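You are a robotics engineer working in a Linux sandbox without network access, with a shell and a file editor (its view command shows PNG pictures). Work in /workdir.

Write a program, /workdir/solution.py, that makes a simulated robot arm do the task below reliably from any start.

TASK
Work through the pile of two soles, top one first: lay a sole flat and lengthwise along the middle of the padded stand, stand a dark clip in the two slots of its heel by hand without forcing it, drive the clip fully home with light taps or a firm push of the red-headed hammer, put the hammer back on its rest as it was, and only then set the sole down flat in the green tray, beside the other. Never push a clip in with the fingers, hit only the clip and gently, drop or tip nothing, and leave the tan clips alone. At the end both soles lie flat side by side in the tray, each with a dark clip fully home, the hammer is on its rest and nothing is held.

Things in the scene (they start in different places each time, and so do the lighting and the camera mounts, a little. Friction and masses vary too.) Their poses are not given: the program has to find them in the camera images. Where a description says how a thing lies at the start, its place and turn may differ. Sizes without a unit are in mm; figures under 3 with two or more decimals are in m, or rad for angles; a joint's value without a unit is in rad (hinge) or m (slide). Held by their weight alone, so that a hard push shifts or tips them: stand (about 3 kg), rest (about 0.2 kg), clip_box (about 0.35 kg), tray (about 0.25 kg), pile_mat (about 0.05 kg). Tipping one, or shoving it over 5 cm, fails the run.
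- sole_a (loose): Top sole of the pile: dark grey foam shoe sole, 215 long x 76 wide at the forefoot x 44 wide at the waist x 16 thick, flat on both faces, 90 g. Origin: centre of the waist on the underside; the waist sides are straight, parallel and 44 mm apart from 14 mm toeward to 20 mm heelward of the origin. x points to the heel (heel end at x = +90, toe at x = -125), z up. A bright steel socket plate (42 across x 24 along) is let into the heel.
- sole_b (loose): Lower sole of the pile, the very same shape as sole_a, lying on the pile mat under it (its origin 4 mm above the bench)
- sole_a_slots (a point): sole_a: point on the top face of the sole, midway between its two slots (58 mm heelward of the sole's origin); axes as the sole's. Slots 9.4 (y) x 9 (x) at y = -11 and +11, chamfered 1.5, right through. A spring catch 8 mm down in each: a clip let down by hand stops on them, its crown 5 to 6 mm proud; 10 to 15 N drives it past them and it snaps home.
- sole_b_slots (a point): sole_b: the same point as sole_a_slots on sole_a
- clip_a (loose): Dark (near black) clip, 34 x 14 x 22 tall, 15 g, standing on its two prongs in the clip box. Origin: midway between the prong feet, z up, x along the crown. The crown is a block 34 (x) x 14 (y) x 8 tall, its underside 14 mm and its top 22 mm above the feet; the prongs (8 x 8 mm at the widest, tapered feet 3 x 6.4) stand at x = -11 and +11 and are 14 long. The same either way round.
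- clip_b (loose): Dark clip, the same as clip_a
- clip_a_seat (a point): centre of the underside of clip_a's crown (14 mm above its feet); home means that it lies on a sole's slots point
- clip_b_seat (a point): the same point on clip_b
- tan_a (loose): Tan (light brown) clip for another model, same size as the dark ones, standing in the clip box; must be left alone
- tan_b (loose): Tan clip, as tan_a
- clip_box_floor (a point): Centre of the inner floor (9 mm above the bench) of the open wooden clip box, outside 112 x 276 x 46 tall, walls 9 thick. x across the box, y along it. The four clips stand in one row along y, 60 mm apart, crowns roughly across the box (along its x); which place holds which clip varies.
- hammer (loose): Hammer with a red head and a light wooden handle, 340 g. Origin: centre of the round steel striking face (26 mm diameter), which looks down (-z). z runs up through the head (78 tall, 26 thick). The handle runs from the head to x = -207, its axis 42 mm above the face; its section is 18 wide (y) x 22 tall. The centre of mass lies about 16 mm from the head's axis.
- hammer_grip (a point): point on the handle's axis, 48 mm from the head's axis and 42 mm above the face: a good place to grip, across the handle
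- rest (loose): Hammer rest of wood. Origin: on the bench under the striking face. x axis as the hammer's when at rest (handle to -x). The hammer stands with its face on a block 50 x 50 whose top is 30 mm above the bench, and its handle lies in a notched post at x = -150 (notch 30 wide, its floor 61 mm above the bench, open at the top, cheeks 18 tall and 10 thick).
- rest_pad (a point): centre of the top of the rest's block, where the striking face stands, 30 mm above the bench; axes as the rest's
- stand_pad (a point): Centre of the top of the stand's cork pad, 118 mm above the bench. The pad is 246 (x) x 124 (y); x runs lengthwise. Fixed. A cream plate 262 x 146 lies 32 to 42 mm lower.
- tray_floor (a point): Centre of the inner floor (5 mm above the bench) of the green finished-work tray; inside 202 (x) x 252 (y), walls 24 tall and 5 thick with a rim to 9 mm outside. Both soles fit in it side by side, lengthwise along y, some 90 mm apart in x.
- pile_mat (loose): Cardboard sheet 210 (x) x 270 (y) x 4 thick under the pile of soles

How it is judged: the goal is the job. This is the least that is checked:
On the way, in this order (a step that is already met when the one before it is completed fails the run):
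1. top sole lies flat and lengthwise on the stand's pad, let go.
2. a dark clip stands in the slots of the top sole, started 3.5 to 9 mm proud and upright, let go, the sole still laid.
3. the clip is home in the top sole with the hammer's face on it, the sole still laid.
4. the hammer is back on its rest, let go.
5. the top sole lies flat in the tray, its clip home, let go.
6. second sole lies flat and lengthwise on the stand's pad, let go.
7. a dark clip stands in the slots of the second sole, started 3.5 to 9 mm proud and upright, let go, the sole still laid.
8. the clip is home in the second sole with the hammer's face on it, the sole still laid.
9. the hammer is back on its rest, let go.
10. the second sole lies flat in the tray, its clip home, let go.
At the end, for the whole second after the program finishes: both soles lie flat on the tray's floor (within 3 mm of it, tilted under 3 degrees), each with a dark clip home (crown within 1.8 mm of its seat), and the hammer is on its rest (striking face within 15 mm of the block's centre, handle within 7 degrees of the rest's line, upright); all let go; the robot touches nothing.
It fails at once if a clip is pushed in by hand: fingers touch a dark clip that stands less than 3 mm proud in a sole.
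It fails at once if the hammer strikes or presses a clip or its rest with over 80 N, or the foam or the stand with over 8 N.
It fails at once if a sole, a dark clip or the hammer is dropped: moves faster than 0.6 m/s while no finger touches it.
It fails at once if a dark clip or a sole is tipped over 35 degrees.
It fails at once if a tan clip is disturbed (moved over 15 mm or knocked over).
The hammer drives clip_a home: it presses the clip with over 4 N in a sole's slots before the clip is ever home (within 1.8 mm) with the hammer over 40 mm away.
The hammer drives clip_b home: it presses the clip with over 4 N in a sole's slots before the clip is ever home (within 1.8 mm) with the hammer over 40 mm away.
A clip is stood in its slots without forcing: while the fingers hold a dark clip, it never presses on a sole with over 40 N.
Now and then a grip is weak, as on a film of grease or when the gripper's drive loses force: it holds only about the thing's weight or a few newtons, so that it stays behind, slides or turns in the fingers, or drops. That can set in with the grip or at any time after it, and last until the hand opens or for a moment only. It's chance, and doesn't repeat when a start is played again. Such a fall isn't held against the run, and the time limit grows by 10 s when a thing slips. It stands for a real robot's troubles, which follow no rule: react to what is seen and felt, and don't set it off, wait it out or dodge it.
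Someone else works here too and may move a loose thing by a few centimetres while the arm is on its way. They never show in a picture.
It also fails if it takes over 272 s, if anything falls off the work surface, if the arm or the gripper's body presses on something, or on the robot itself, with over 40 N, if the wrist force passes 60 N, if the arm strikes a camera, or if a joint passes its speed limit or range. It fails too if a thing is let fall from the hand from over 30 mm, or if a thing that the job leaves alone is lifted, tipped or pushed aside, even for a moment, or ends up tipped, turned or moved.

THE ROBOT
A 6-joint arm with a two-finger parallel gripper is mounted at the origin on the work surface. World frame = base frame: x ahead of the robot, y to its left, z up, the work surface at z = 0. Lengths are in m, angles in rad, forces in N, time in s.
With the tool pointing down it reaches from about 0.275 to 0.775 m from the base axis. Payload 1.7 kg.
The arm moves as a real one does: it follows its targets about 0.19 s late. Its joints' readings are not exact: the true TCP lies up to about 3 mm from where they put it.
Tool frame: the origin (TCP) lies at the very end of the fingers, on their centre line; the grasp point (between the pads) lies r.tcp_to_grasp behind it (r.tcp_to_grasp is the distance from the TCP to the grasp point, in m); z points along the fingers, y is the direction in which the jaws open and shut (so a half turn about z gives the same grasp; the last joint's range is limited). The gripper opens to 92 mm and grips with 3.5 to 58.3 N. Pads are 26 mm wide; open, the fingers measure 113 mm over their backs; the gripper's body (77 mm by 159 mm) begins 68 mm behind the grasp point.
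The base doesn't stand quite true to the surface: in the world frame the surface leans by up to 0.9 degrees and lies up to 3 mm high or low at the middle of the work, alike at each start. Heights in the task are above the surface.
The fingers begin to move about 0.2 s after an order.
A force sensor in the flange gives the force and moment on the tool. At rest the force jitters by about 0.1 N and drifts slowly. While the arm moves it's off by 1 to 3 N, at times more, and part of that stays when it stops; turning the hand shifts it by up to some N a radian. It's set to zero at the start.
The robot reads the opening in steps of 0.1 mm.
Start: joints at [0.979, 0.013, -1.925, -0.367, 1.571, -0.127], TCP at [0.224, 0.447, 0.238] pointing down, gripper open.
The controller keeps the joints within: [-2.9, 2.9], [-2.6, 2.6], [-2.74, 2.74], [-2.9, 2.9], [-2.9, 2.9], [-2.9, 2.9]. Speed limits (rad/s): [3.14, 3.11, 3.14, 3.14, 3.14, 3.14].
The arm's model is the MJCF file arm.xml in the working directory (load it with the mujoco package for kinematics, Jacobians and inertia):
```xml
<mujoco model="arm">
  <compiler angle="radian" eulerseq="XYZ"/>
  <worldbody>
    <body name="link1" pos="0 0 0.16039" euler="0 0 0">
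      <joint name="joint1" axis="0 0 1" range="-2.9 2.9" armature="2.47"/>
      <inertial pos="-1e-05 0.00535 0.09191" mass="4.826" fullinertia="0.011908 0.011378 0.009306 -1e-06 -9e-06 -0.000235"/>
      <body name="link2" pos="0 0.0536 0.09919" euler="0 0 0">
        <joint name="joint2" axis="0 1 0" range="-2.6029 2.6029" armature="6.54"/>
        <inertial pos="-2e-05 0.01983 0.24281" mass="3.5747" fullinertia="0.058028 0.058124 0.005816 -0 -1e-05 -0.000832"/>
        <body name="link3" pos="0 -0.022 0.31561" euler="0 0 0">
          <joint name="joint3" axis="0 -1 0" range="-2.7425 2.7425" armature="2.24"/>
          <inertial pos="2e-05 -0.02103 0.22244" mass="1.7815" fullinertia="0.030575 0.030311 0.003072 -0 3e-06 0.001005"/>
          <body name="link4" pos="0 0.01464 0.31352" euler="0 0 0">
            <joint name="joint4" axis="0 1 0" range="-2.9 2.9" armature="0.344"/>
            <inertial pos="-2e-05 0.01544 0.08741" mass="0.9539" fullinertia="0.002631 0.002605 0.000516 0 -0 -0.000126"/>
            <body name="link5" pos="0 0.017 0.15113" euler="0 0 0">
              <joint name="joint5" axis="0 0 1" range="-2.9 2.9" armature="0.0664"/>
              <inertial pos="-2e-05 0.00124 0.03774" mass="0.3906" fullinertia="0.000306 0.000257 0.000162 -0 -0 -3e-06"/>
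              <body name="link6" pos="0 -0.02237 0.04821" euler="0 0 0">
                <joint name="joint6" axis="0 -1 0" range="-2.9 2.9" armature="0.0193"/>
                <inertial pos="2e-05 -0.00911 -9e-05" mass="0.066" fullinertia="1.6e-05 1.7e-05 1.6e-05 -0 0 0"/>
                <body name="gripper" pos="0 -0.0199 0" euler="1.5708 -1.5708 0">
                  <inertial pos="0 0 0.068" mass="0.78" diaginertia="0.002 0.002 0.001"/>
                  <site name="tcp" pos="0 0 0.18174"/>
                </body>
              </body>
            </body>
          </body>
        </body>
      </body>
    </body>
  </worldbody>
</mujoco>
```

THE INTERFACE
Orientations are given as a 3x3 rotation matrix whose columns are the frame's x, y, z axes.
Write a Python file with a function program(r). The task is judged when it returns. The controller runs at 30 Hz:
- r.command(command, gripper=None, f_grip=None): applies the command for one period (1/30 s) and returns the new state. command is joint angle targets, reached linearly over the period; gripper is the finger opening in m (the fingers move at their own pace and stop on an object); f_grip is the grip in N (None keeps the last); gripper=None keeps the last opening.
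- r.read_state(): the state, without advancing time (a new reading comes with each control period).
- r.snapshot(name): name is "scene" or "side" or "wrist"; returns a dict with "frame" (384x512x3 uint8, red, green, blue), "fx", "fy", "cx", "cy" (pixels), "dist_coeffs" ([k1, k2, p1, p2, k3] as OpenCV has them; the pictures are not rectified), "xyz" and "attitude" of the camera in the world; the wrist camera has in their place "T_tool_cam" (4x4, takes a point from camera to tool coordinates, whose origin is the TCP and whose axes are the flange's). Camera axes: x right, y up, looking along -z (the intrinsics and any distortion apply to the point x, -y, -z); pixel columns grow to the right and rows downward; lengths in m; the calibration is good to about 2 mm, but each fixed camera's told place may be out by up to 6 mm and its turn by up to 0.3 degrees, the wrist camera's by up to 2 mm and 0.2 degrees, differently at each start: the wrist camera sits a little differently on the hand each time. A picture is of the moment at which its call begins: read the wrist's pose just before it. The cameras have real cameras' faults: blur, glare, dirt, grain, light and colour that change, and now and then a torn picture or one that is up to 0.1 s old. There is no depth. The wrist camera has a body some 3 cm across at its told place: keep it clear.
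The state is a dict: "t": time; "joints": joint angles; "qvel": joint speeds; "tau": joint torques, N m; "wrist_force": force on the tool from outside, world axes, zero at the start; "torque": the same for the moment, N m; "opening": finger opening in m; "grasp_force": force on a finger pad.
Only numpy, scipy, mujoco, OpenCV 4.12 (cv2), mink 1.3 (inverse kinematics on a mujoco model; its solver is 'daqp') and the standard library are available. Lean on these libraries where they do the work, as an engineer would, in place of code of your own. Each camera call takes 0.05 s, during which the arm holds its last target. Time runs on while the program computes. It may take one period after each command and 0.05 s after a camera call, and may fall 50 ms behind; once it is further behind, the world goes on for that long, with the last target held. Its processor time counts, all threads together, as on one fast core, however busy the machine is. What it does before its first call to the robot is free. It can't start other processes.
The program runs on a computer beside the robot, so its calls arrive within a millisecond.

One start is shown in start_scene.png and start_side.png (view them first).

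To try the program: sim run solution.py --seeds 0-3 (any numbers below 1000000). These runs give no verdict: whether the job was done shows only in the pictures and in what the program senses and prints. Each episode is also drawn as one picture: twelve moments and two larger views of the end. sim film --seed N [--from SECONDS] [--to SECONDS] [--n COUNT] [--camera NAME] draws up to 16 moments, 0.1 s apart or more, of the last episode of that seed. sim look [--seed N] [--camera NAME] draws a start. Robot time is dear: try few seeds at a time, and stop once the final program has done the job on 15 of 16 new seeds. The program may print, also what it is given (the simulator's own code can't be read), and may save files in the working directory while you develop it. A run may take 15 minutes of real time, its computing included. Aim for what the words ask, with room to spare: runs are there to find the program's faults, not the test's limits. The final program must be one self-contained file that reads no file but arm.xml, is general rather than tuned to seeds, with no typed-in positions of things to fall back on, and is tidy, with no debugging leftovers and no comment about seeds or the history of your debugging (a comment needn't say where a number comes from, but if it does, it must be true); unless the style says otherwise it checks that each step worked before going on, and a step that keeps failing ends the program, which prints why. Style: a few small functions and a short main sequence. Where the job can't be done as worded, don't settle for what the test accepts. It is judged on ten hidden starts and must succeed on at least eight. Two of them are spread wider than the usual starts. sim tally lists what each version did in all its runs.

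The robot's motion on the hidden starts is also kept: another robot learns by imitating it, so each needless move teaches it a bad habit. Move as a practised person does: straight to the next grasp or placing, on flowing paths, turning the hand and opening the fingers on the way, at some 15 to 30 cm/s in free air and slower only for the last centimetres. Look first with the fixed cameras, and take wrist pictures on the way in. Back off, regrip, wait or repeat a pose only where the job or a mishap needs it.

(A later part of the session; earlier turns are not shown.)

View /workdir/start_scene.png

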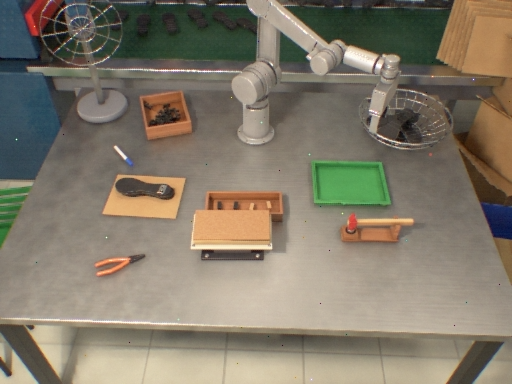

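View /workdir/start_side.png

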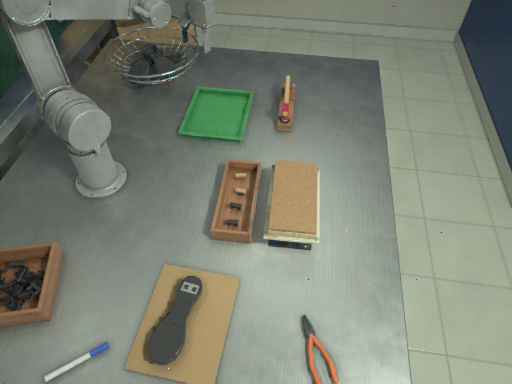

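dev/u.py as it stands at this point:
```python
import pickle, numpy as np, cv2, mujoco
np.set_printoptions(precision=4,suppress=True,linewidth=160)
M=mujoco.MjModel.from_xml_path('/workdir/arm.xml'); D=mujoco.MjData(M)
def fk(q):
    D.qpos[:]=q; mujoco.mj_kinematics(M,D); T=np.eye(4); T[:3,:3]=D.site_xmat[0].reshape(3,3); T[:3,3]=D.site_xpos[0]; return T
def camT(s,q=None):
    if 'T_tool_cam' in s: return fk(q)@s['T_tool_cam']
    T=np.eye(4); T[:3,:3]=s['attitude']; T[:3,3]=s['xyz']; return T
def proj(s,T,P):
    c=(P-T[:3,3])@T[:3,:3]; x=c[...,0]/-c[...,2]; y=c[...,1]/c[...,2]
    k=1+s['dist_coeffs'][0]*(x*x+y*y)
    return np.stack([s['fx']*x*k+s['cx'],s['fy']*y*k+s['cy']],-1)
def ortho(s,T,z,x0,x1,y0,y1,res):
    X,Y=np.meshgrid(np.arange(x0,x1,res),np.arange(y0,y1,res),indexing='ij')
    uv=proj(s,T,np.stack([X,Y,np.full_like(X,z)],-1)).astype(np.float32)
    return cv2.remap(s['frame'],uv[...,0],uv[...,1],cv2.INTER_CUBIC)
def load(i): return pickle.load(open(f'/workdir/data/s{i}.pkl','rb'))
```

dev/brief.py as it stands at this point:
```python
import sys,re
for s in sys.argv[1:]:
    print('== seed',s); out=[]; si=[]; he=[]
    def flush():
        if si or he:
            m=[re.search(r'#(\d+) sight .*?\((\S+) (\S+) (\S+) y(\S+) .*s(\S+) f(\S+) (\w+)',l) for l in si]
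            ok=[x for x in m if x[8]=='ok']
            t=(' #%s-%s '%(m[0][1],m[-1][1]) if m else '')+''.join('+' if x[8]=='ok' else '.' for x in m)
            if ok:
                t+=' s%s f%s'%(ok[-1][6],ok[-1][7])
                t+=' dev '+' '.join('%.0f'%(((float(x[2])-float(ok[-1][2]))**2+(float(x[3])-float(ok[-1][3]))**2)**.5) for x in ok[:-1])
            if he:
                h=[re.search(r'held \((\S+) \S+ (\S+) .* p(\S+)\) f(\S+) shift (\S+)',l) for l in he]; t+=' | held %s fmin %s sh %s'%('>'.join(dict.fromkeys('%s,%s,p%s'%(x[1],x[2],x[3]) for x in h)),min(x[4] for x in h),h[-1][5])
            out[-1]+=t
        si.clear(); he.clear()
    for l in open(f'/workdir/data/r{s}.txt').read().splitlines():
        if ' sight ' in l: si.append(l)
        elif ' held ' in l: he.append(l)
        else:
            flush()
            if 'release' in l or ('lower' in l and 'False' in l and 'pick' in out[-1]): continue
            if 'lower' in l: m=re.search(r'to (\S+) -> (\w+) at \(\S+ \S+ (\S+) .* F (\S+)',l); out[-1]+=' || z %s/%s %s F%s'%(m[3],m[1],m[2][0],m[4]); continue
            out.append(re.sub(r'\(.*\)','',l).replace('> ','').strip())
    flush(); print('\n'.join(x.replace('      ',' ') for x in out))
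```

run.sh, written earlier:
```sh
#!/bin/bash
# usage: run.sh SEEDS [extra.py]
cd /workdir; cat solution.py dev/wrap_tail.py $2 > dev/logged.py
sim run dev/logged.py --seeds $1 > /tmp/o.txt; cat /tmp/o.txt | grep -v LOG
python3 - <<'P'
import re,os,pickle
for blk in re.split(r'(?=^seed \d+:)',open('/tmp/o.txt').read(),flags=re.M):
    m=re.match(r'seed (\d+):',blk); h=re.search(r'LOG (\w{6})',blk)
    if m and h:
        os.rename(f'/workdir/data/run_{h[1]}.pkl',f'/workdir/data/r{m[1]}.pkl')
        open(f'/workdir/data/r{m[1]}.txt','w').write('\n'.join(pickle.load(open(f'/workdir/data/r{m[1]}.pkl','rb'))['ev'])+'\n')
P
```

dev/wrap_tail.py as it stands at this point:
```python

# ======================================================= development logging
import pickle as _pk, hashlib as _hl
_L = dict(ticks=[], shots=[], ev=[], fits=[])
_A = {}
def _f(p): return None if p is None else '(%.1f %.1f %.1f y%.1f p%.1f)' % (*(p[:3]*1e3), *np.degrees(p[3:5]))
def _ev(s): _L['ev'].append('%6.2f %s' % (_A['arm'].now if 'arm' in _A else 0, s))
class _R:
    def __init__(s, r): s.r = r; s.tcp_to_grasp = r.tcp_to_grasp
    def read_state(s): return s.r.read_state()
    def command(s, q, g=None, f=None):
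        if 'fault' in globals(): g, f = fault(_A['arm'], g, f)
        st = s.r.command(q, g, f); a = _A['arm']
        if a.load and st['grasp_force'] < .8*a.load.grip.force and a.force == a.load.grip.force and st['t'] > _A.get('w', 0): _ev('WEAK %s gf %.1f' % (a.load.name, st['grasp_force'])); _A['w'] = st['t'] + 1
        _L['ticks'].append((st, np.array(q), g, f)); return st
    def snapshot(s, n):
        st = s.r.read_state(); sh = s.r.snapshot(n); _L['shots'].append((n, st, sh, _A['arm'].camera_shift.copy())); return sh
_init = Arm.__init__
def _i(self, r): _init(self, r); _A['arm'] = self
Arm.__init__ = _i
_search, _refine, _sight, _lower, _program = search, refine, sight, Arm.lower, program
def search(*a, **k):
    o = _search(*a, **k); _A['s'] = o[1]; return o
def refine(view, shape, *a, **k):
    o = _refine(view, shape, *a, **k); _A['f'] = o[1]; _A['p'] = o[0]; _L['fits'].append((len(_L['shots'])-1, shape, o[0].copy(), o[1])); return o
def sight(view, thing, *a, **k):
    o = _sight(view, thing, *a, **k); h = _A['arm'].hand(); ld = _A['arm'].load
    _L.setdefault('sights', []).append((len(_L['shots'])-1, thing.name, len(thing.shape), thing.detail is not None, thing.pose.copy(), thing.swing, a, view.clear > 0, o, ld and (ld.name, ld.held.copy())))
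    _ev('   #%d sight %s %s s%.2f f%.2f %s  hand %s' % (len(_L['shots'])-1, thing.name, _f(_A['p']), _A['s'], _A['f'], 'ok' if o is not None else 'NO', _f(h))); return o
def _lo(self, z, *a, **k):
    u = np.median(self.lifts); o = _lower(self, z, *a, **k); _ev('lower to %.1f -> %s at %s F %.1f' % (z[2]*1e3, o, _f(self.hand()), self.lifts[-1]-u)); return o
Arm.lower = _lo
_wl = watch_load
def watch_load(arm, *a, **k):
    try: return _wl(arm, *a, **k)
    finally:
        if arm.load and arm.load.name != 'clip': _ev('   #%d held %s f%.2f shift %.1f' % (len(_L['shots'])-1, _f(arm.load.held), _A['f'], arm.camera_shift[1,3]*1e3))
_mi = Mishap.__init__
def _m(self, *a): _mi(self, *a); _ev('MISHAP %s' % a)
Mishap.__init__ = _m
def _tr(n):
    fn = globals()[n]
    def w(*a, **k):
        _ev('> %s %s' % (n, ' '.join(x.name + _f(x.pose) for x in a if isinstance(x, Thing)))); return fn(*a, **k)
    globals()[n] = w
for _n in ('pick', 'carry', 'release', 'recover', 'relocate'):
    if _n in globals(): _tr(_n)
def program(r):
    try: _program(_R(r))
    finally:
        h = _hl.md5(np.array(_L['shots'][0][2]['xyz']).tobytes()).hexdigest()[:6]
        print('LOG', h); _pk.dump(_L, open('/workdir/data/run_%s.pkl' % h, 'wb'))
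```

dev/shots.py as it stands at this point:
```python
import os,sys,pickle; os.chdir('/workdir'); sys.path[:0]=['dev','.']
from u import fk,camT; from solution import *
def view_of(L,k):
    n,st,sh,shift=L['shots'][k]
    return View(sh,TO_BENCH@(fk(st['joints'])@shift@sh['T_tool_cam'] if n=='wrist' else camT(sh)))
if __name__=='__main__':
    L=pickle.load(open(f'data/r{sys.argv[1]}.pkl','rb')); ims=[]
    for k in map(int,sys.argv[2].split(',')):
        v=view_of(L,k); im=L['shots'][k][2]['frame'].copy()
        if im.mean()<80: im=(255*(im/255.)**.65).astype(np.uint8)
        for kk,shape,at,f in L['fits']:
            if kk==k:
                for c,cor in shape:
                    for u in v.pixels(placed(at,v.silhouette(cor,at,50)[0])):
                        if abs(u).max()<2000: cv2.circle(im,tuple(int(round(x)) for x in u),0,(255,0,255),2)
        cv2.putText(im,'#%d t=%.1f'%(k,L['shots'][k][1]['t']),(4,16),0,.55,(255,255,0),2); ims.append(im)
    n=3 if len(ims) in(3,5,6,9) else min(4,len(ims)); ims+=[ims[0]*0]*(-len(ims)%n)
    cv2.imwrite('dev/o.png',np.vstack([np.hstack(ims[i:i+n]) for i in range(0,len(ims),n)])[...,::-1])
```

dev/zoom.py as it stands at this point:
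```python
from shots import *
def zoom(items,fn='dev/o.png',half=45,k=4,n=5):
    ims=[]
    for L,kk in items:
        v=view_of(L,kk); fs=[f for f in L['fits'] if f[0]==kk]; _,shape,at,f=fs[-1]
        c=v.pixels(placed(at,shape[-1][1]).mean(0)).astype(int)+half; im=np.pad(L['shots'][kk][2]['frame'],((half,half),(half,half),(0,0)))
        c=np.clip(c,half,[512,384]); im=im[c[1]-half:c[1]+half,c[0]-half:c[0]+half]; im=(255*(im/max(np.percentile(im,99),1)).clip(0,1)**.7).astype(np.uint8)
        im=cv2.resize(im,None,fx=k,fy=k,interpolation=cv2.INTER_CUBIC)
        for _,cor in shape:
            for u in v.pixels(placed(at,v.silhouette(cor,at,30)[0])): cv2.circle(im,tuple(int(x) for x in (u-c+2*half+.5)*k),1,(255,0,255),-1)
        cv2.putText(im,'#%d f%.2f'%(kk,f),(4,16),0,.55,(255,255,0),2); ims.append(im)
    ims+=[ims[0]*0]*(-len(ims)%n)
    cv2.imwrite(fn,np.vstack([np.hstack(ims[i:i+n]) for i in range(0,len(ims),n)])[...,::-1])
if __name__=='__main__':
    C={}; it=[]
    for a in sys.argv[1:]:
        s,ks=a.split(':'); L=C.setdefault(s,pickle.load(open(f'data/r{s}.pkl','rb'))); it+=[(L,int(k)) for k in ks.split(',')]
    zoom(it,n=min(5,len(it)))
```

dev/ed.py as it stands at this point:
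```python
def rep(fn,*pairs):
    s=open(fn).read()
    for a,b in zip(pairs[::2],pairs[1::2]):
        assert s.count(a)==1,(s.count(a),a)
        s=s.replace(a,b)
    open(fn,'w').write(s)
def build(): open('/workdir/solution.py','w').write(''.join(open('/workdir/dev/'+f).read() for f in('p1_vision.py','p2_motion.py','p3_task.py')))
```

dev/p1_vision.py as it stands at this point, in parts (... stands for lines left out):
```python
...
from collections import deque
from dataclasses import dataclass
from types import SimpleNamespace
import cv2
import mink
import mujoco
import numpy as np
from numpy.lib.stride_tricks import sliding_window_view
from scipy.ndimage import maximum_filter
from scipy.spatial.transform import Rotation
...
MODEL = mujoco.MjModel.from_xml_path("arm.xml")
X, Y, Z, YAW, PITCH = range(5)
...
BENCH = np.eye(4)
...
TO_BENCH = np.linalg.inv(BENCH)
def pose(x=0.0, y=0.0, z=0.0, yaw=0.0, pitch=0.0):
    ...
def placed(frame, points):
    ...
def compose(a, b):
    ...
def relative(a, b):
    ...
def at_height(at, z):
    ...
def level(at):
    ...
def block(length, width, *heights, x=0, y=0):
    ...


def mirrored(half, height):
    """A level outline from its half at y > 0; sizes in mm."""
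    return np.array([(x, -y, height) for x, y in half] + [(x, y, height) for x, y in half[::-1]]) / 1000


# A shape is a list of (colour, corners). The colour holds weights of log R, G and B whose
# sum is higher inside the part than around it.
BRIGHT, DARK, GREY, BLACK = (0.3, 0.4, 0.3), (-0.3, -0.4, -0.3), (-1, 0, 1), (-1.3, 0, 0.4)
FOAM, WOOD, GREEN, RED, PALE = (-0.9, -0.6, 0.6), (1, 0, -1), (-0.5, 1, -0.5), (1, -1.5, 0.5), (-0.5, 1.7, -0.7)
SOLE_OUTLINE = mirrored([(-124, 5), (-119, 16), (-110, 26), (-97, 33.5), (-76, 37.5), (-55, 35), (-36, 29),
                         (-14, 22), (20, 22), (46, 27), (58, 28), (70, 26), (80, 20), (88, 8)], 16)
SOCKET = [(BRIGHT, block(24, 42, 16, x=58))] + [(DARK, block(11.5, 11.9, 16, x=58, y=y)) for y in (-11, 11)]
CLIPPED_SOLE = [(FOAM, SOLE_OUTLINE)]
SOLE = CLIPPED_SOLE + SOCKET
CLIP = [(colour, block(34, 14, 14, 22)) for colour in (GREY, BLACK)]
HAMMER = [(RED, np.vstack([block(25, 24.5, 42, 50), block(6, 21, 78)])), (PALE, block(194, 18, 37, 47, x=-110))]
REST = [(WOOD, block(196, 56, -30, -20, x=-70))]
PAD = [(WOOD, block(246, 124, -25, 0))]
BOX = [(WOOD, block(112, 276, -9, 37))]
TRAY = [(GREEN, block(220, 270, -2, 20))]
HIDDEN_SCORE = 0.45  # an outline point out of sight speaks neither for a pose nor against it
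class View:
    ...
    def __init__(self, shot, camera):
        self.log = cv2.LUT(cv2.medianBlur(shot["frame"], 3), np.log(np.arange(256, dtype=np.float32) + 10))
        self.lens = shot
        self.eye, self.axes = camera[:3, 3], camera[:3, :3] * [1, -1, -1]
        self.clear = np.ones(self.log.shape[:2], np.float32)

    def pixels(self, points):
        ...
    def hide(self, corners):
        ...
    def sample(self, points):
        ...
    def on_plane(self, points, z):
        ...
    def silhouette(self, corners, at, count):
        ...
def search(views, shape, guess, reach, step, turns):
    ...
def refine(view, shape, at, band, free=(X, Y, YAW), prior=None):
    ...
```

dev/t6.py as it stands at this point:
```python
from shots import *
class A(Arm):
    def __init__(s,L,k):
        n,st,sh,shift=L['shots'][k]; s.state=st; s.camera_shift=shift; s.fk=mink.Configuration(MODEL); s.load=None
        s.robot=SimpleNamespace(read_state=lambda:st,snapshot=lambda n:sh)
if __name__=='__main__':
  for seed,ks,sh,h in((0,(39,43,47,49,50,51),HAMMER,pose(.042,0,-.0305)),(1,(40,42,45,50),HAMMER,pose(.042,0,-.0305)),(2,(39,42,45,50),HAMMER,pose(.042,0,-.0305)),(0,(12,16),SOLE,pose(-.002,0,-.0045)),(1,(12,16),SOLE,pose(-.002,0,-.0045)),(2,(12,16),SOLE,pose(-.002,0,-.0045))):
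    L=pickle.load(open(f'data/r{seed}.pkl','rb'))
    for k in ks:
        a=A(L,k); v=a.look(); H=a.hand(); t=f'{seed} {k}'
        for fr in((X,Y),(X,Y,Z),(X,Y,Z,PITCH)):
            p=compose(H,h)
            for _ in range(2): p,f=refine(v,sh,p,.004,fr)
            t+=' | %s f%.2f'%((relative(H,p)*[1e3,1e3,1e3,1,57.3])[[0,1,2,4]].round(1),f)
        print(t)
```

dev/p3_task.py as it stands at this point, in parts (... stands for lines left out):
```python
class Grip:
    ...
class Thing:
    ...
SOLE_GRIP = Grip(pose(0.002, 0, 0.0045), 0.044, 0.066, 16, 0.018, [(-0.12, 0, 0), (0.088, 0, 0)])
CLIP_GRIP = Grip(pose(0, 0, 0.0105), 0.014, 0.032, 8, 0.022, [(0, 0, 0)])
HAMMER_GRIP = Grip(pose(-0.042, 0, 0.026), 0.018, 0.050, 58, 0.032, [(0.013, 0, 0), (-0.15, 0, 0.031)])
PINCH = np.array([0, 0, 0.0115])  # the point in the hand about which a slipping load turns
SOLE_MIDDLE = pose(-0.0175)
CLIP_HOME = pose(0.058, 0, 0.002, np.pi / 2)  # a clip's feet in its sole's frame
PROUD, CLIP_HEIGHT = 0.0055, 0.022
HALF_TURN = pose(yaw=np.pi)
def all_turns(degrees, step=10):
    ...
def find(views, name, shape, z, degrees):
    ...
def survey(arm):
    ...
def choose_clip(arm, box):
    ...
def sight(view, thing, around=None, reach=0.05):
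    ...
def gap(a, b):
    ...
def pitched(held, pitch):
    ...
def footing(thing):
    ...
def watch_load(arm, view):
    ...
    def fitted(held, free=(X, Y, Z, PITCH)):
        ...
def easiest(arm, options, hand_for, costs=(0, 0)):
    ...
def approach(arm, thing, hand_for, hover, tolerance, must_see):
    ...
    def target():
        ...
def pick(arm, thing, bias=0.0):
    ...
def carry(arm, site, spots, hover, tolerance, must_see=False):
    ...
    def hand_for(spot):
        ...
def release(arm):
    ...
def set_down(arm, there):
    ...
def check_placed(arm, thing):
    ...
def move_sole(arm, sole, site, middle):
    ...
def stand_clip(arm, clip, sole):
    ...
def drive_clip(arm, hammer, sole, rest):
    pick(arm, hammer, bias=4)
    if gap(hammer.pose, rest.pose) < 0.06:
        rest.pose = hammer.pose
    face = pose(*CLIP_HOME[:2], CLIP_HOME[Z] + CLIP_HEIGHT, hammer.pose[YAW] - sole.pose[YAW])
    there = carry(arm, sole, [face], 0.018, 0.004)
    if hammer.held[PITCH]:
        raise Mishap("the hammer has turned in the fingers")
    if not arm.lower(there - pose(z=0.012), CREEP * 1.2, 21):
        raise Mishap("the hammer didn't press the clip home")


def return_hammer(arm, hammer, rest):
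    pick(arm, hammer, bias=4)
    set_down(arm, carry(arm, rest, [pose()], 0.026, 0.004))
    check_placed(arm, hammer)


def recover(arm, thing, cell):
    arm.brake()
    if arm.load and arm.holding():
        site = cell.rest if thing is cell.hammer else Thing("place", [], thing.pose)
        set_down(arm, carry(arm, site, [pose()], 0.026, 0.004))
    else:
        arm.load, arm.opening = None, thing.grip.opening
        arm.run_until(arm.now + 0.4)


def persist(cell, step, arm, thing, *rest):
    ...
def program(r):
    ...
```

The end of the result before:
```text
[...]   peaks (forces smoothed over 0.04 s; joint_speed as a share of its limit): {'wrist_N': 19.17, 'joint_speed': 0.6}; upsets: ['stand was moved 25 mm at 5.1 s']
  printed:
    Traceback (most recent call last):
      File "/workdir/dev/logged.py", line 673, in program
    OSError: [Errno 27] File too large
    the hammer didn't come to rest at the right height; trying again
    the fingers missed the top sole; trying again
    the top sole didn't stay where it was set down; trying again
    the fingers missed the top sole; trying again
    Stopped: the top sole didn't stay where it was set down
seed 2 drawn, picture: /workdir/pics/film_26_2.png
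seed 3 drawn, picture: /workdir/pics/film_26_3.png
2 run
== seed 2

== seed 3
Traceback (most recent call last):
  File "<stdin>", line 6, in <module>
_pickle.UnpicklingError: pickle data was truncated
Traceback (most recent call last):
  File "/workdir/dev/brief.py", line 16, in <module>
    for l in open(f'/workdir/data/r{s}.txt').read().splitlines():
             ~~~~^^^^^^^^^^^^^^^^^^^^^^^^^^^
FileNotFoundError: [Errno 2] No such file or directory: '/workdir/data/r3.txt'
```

```bash
cd /workdir/dev && rm -f ../data/run_* ../data/r2.* ../data/r3.*; python3 - <<'E'
from ed import *
rep('wrap_tail.py',"view.clear > 0, o,","None, o,",
"        print('LOG', h);","""        for _, _, sh, _ in _L['shots']: sh['jpg'] = cv2.imencode('.jpg', sh.pop('frame'), [cv2.IMWRITE_JPEG_QUALITY, 96, cv2.IMWRITE_JPEG_SAMPLING_FACTOR, cv2.IMWRITE_JPEG_SAMPLING_FACTOR_444])[1]
        print('LOG', h);""")
open('u.py','a').write('''
def rload(s):
    L=pickle.load(open(f'/workdir/data/r{s}.pkl','rb'))
    for x in L['shots']:
        if 'jpg' in x[2]: x[2]['frame']=cv2.imdecode(x[2]['jpg'],1)
    return L
''')
rep('shots.py',"from u import fk,camT","from u import fk,camT,rload","pickle.load(open(f'data/r{sys.argv[1]}.pkl','rb'))","rload(sys.argv[1])")
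rep('zoom.py',"pickle.load(open(f'data/r{s}.pkl','rb'))","rload(s)")
E
cd ..; sim film --seed 3 --from 27 --to 55 --n 16 --camera wrist
```

View /workdir/pics/film_26_2.png

```text
picture: /workdir/pics/part_2_3.png
```

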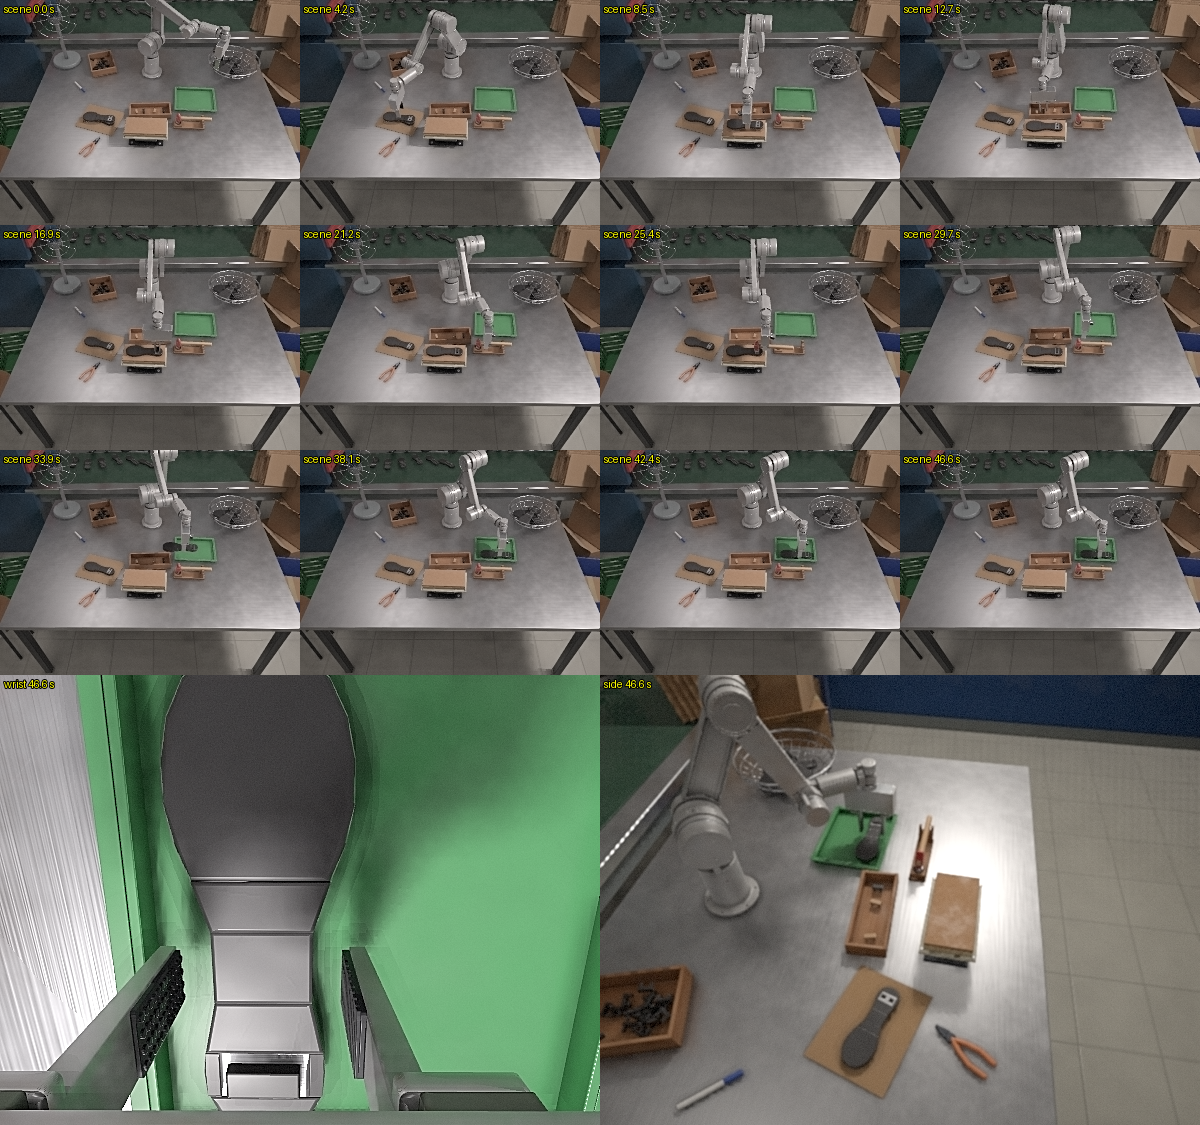

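View /workdir/pics/part_2_3.png

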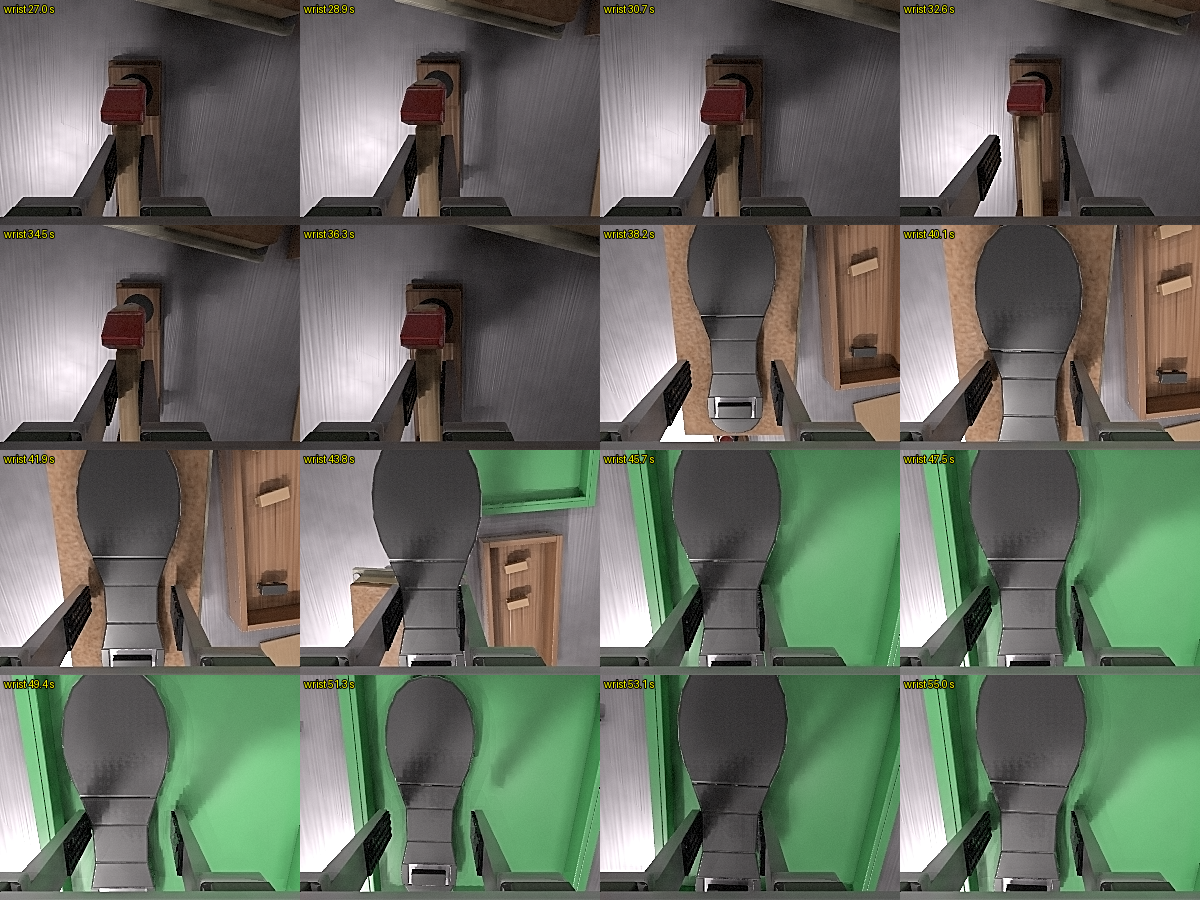

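```bash
cd /workdir/dev && python3 - <<'E'
from ed import *
s=open('p1_vision.py').read()
a=s.index("# A shape is a list"); b=s.index("SOLE_OUTLINE =")
s=s[:a]+'''# A shape is a list of (colour, corners). The colour holds weights for log red, green, blue and
# saturation, chosen so that the weighted sum is higher inside the part than around it.
BRIGHT, DARK, BLACK = (0.3, 0.4, 0.3, 0), (-0.3, -0.4, -0.3, 0), (-1.3, 0, 0.4, 0)
FOAM, GREY, WOOD = (-0.2, -0.2, -0.1, -1), (-1, 0, 1, 0), (1, 0, -1, 0)
GREEN, RED, PALE = (-0.5, 1, -0.5, 0), (1, -1.5, 0.5, 0), (-0.5, 1.7, -0.7, 0)
'''+s[b:]
open('p1_vision.py','w').write(s)
rep('p1_vision.py','''        self.log = cv2.LUT(cv2.medianBlur(shot["frame"], 3), np.log(np.arange(256, dtype=np.float32) + 10))
''','''        logs = cv2.split(cv2.LUT(cv2.medianBlur(shot["frame"], 3), np.log(np.arange(256, dtype=np.float32) + 10)))
        self.log = cv2.merge([*logs, np.ptp(logs, axis=0)])
''')
build()
E
sed -i "s/pickle.load(open(f'data\/r{seed}.pkl','rb'))/rload(seed)/" t6.py; cat > t9.py <<'E'
from t6 import *
P=[];G=[]
for seed,ks,g in((0,(26,27,28,29),pose(.642,-.0057,.1178,np.radians(82.3))),(1,(27,28,29,30),pose(.6285,-.0656,.1177,np.radians(94.5)))):
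    L=rload(seed)
    for k in ks:
        v=A(L,k).look(); t=time.process_time() if 0 else 0
        p,f=refine(v,SOLE,g,.004); p,f=refine(v,SOLE,p,.002); po,fo=refine(v,CLIPPED_SOLE,p,.004); print(seed,k,round(f,2),round(fo,2),((po-p)*[1e3,1e3,1,57,1]).round(1)[[0,1,3]])
        pts,n=v.silhouette(SOLE_OUTLINE,p,60); w=placed(p,pts); o=np.linspace(-.004,.004,41)
        c,cl=v.sample(w[:,None]+o[:,None]*np.c_[n.real,n.imag,0*n.real][:,None]); d=(-np.gradient(c@np.float32(FOAM),axis=1)).clip(0)**3
        G.append(np.where(cl.min(1)>0,d@o/(d.sum(1)+1e-12),np.nan)*1e3)
G=np.nanmedian(G,0)
for i in range(30): print((pts[i,:2]*1e3).round(),G[i].round(1),G[59-i].round(1),end=' | ')
E
export OMP_NUM_THREADS=1 OPENBLAS_NUM_THREADS=1; python3 t9.py 2>/dev/null
```

```text
0 26 0.78 0.73 [ 0.7  1.1 -0.5]
0 27 0.79 0.73 [ 0.4  0.9 -0.4]
0 28 0.8 0.65 [ 0.4  1.2 -0.3]
0 29 0.7 0.69 [ 0.5  1.4 -0.2]
1 27 0.76 0.58 [ 0.1 -0.5 -0.3]
1 28 0.76 0.55 [-0.4  0.8  0.4]
1 29 0.73 0.55 [ 0.6  1.2 -0.9]
1 30 0.66 0.66 [ 0.7  1.8 -0.6]
[-122.   -9.] 0.7 0.3 | [-119.  -16.] 1.6 0.8 | [-113.  -22.] 2.5 1.6 | [-107.  -28.] 2.7 1.9 | [-100.  -32.] 1.5 1.3 | [-92. -34.] 1.9 0.9 | [-84. -36.] 1.9 0.7 | [-75. -37.] 1.2 1.0 | [-67. -36.] 2.9 -0.1 | [-59. -35.] 1.9 0.8 | [-51. -34.] 1.8 0.8 | [-43. -31.] 1.6 0.7 | [-35. -29.] 0.1 0.4 | [-27. -26.] 1.1 0.1 | [-19. -24.] 1.3 0.0 | [-11. -22.] 0.6 0.1 | [ -3. -22.] 0.4 0.1 | [  6. -22.] 0.7 0.2 | [ 14. -22.] 1.0 0.1 | [ 22. -22.] 0.8 0.1 | [ 30. -24.] 1.0 0.0 | [ 39. -26.] 1.1 0.4 | [ 47. -27.] 1.4 0.5 | [ 55. -28.] 1.6 0.5 | [ 63. -27.] 1.8 1.2 | [ 71. -25.] 2.3 0.9 | [ 79. -21.] 2.1 1.0 | [ 84. -15.] 2.7 2.0 | [88. -7.] 1.1 2.3 | [88.  1.] 1.7 1.2 |
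```

```bash
cd /workdir/dev && python3 - <<'E'
from ed import *
s=open('p1_vision.py').read()
a=s.index("SOLE_OUTLINE ="); b=s.index("SOCKET =")
s=s[:a]+'''SOLE_OUTLINE = mirrored([(-125, 5), (-120.5, 17), (-111, 28), (-98, 35), (-76, 38), (-55, 36), (-36, 29.3),
                         (-14, 22), (20, 22), (46, 27.5), (58, 28.7), (71, 27), (81.5, 21), (89.5, 8)], 16)
'''+s[b:]
open('p1_vision.py','w').write(s)
rep('p3_task.py',
'''    pick(arm, hammer, bias=4)
    set_down(arm, carry(arm, rest, [pose()], 0.026, 0.004))
''','''    if arm.load or gap(hammer.pose, rest.pose) > 0.008:
        pick(arm, hammer, bias=4)
        set_down(arm, carry(arm, rest, [pose()], 0.026, 0.004))
''',
'''def recover(arm, thing, cell):
    arm.brake()
''','''def floor_under(at, cell):
    for site in (cell.pad, cell.tray, cell.box):
        if (abs(relative(site.pose, at)[:2]) < site.shape[0][1][0, :2] * -1).all():
            return site.pose[Z]
    return 0.002


def relocate(arm, thing, lost_at, cell):
    """Look down on where a thing was lost and find it, on whatever it has come to lie."""
    arm.go(at_height(arm.goal, max(arm.goal[Z], lost_at[Z] + 0.06, 0.16)), NEAR)
    arm.run_until(arm.free_at + RAMP + LAG)
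    view, places = arm.look(), []
    for z in {thing.pose[Z], 0.002, cell.box.pose[Z], cell.pad.pose[Z]}:
        rough, _ = search([view], thing.shape, at_height(level(lost_at), z), 0.1, 0.004, all_turns(360, 4))
        stayed = np.linalg.norm((rough - thing.pose)[:2]) < 0.04 and z == thing.pose[Z]
        at = sight(view, thing, rough if stayed else at_height(rough, floor_under(rough, cell)), 0.02)
        if at is not None:
            places.append((refine(view, thing.shape, at, 0.002)[1] + 0.1 * stayed, at))
    if not places:
        raise Mishap(f"the {thing.name} is lost, or lies so that it can't be taken up")
    thing.pose = max(places, key=lambda place: place[0])[1]


def recover(arm, thing, cell):
    """Get back to an empty hand and a known place for the thing."""
    lost_at = compose(arm.hand(), thing.held) if arm.load else thing.pose
    arm.brake()
''',
'''        arm.run_until(arm.now + 0.4)
''','''        arm.run_until(arm.now + 0.35)
        relocate(arm, thing, lost_at, cell)
''')
build()
E
cd ..; dev/run.sh 2-3; python3 dev/brief.py 2 3
```

```text
seed 2: ran (64.18 s, 0.5 s of it while the program computed)
  peaks (forces smoothed over 0.04 s; joint_speed as a share of its limit): {'wrist_N': 19.53, 'joint_speed': 0.61}; upsets: ['stand was moved 19 mm at 7.6 s']
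  printed:
    the clip slipped out of the fingers; trying again
    the top sole didn't stay where it was set down; trying again
    the top sole didn't stay where it was set down; trying again
    the top sole didn't stay where it was set down; trying again
    Stopped: the top sole didn't stay where it was set down
seed 3: ran (30.32 s, 0.17 s of it while the program computed)
  peaks (forces smoothed over 0.04 s; joint_speed as a share of its limit): {'wrist_N': 9.56, 'joint_speed': 0.6}; upsets: ['stand was moved 25 mm at 5.2 s']
  printed:
    the hammer didn't press the clip home; trying again
    Stopped: the hammer didn't come to rest at the right height
seed 2 drawn, picture: /workdir/pics/film_28_2.png
seed 3 drawn, picture: /workdir/pics/film_28_3.png
2 run
== seed 2
0.33 pick top sole #4-11 ++++++++ s0.77 f0.84 dev 1 1 0 0 0 0 0
5.74 carry pad #18-21 ++++ s0.91 f0.73 dev 27 10 1 | held -2.0,-4.5,p0.0 fmin 0.80 sh -1.2 || z 122.0/114.5 T F5.9 #22-22 + s0.81 f0.88 dev 
9.94 pick clip #23-31 .++++++++ s0.90 f0.82 dev 3 2 1 0 0 0 0
13.68 carry top sole
13.81 WEAK clip gf 6.0
14.11 MISHAP the clip slipped out of the fingers
14.11 recover clip
14.47 relocate clip #32-32 .++ s0.88 f0.85 dev 0
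15.21 pick clip #33-39 +++++++ s0.90 f0.81 dev 1 1 1 0 0 0
17.73 carry top sole #40-43 ++++ s0.88 f0.79 dev 2 1 0 || z 135.7/131.5 T F3.4
22.09 pick hammer #44-50 +++++++ s0.85 f0.62 dev 9 6 3 2 2 2
25.77 carry top sole #58-61 ++++ s0.93 f0.91 dev 2 5 3 | held 42.0,-26.0,p0.0 fmin 0.54 sh -1.2 || z 167.6/155.5 T F21.3
29.66 pick hammer
29.66 carry rest #67-73 +++++++ s0.90 f0.81 dev 1 1 1 1 0 0 | held 42.0,-26.0,p0.0>44.2,-21.4,p0.0 fmin 0.54 sh -1.2 || z 56.3/43.4 T F6.6 #74-74 + s0.84 f0.51 dev 
33.06 pick top sole #75-79 +++++ s0.90 f0.77 dev 2 1 2 1
36.36 carry tray #86-94 +++++++++ s0.55 f0.44 dev 12 12 9 8 8 8 5 0 | held 2.0,-4.5,p0.0 fmin 0.80 sh -1.2 || z 9.7/1.5 T F8.0 #95-95 .
41.38 MISHAP the top sole didn't stay where it was set down
41.38 recover top sole
41.73 relocate top sole #96-96 ++++ s0.80 f0.51 dev 0 26 0
43.19 pick top sole #97-103 +++++++ s0.81 f0.70 dev 6 6 3 0 0 0
45.64 carry tray #104-109 ...+++ s0.60 f0.42 dev 0 0 | held 2.0,-4.5,p0.0 fmin 0.65 sh -1.2 || z 9.9/1.5 T F7.5 #110-110 .
48.31 MISHAP the top sole didn't stay where it was set down
48.31 recover top sole
48.69 relocate top sole #111-111 ++++ s0.78 f0.56 dev 0 12 0
50.16 pick top sole #112-118 +++++++ s0.82 f0.65 dev 6 5 3 0 0 0
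52.61 carry tray #119-124 ...+++ s0.65 f0.44 dev 0 0 | held 2.0,-4.5,p0.0 fmin 0.64 sh -1.2 || z 10.1/1.5 T F7.6 #125-125 .
55.24 MISHAP the top sole didn't stay where it was set down
55.24 recover top sole
55.59 relocate top sole #126-126 ++++ s0.76 f0.67 dev 13 0 5
57.02 pick top sole #127-133 +++++++ s0.80 f0.66 dev 1 1 3 1 1 1
59.49 carry tray #134-139 ...+++ s0.53 f0.44 dev 0 0 | held 2.0,-4.5,p0.0 fmin 0.66 sh -1.2 || z 9.6/1.5 T F7.7 #140-140 .
62.19 MISHAP the top sole didn't stay where it was set down
== seed 3
0.32 pick top sole #4-11 ++++++++ s0.82 f0.98 dev 0 1 1 1 1 1 0
3.40 carry pad #19-22 ++++ s0.91 f0.78 dev 1 1 0 | held -2.0,-4.5,p0.0 fmin 0.89 sh -0.8 || z 122.0/114.5 T F6.2 #23-23 + s0.84 f0.94 dev 
8.12 pick clip #24-34 ..+++++++++ s0.80 f0.72 dev 5 1 0 1 1 1 1 0
12.02 carry top sole #35-38 ++++ s0.89 f0.85 dev 1 1 0 || z 135.7/131.5 T F4.3
16.22 pick hammer #39-50 ++++++++++++ s0.84 f0.68 dev 7 7 7 4 3 2 1 1 2 3 0
19.95 carry top sole #51-54 .... | held 42.0,-26.0,p0.0 fmin 0.65 sh -0.8
20.53 WEAK hammer gf 35.0 #55-59 ..+++ s0.94 f0.92 dev 3 1 | held 35.4,-34.4,p8.5>41.2,-42.5,p0.0 fmin 0.38 sh -0.8 || z 173.9/172.0 F F8.7
24.17 MISHAP the hammer didn't press the clip home
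24.17 recover hammer
24.17 carry rest #60-70 ......+++++ s0.94 f0.84 dev 2 1 0 0 | held 42.1,-36.7,p0.0>33.4,-44.8,p11.5 fmin 0.41 sh -0.8 || z 69.5/69.4 F F-0.1
28.42 MISHAP the hammer didn't come to rest at the right height
```

```bash
cd /workdir && grep -E "#(5[1-9]|6[0-9]|70) held" data/r3.txt | cut -c9-70; grep -E "#(8[6-9]|9[0-6]) sight" data/r2.txt | cut -c9-90;  python3 dev/shots.py 3 52,54,55,58,62,70; cp dev/o.png dev/o2.png; python3 dev/shots.py 2 86,91,94,95,96,79
```

View /workdir/dev/o2.png

View /workdir/dev/o.png

```text
  #51 held (42.0 0.0 -26.0 y360.0 p0.0) f0.69 shift -0.8
  #52 held (42.0 0.0 -26.0 y360.0 p0.0) f0.71 shift -0.8
  #53 held (42.0 0.0 -26.0 y360.0 p0.0) f0.65 shift -0.8
  #54 held (42.0 0.0 -26.0 y360.0 p0.0) f0.68 shift -0.8
  #55 held (35.4 0.0 -34.4 y360.0 p8.5) f0.38 shift -0.8
  #56 held (41.2 -0.0 -42.5 y360.0 p0.0) f0.62 shift -0.8
  #57 held (41.2 -0.0 -42.5 y360.0 p0.0) f0.60 shift -0.8
  #58 held (41.2 -0.0 -42.5 y360.0 p0.0) f0.59 shift -0.8
  #59 held (41.2 -0.0 -42.5 y360.0 p0.0) f0.60 shift -0.8
  #60 held (42.1 -0.0 -36.7 y360.0 p0.0) f0.59 shift -0.8
  #61 held (42.1 -0.0 -36.7 y360.0 p0.0) f0.63 shift -0.8
  #62 held (42.1 -0.0 -36.7 y360.0 p0.0) f0.61 shift -0.8
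  #63 held (42.1 -0.0 -36.7 y360.0 p0.0) f0.56 shift -0.8
  #64 held (42.1 -0.0 -36.7 y360.0 p0.0) f0.65 shift -0.8
  #65 held (42.1 -0.0 -36.7 y360.0 p0.0) f0.57 shift -0.8
  #66 held (42.1 -0.0 -36.7 y360.0 p0.0) f0.60 shift -0.8
  #67 held (42.1 -0.0 -36.7 y360.0 p0.0) f0.58 shift -0.8
  #68 held (42.1 -0.0 -36.7 y360.0 p0.0) f0.59 shift -0.8
  #69 held (42.1 -0.0 -36.7 y360.0 p0.0) f0.58 shift -0.8
  #70 held (33.4 0.0 -44.8 y360.0 p11.5) f0.41 shift -0.8
  #86 sight tray (315.4 300.9 5.0 y-3.6 p0.0) s0.95 f0.84 ok  hand (427.6 256.8 17
  #87 sight tray (314.8 301.5 5.0 y-3.9 p0.0) s0.92 f0.72 ok  hand (402.5 286.3 17
  #88 sight tray (315.2 308.0 5.0 y-3.7 p0.0) s0.93 f0.85 ok  hand (383.0 310.3 17
  #89 sight tray (315.6 309.6 5.0 y-3.4 p0.0) s0.95 f0.87 ok  hand (373.7 320.1 15
  #90 sight tray (315.7 309.6 5.0 y-3.2 p0.0) s0.95 f0.87 ok  hand (368.6 319.3 12
  #91 sight tray (315.9 309.6 5.0 y-3.0 p0.0) s0.85 f0.73 ok  hand (365.8 318.3 10
  #92 sight tray (318.6 309.6 5.0 y-0.2 p0.0) s0.85 f0.33 ok  hand (365.5 321.4 76
  #93 sight tray (324.0 309.1 5.0 y-3.5 p0.0) s0.59 f0.47 ok  hand (364.6 323.7 54
  #94 sight tray (324.0 309.1 5.0 y-3.3 p0.0) s0.55 f0.44 ok  hand (364.2 324.5 42
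  #95 sight top sole (350.1 330.1 5.2 y102.1 p0.0) s0.64 f0.19 NO  hand (372.0 326
  #96 sight top sole (370.0 319.9 5.2 y86.0 p0.0) s0.80 f0.52 ok  hand (371.6 324.
  #96 sight top sole (373.1 293.8 5.0 y454.2 p0.0) s0.58 f0.35 ok  hand (371.6 324
  #96 sight top sole (370.0 319.8 5.0 y86.0 p0.0) s0.80 f0.51 ok  hand (371.6 324.
  #96 sight top sole (370.0 319.6 5.0 y86.1 p0.0) s0.80 f0.51 ok  hand (371.6 324.
```

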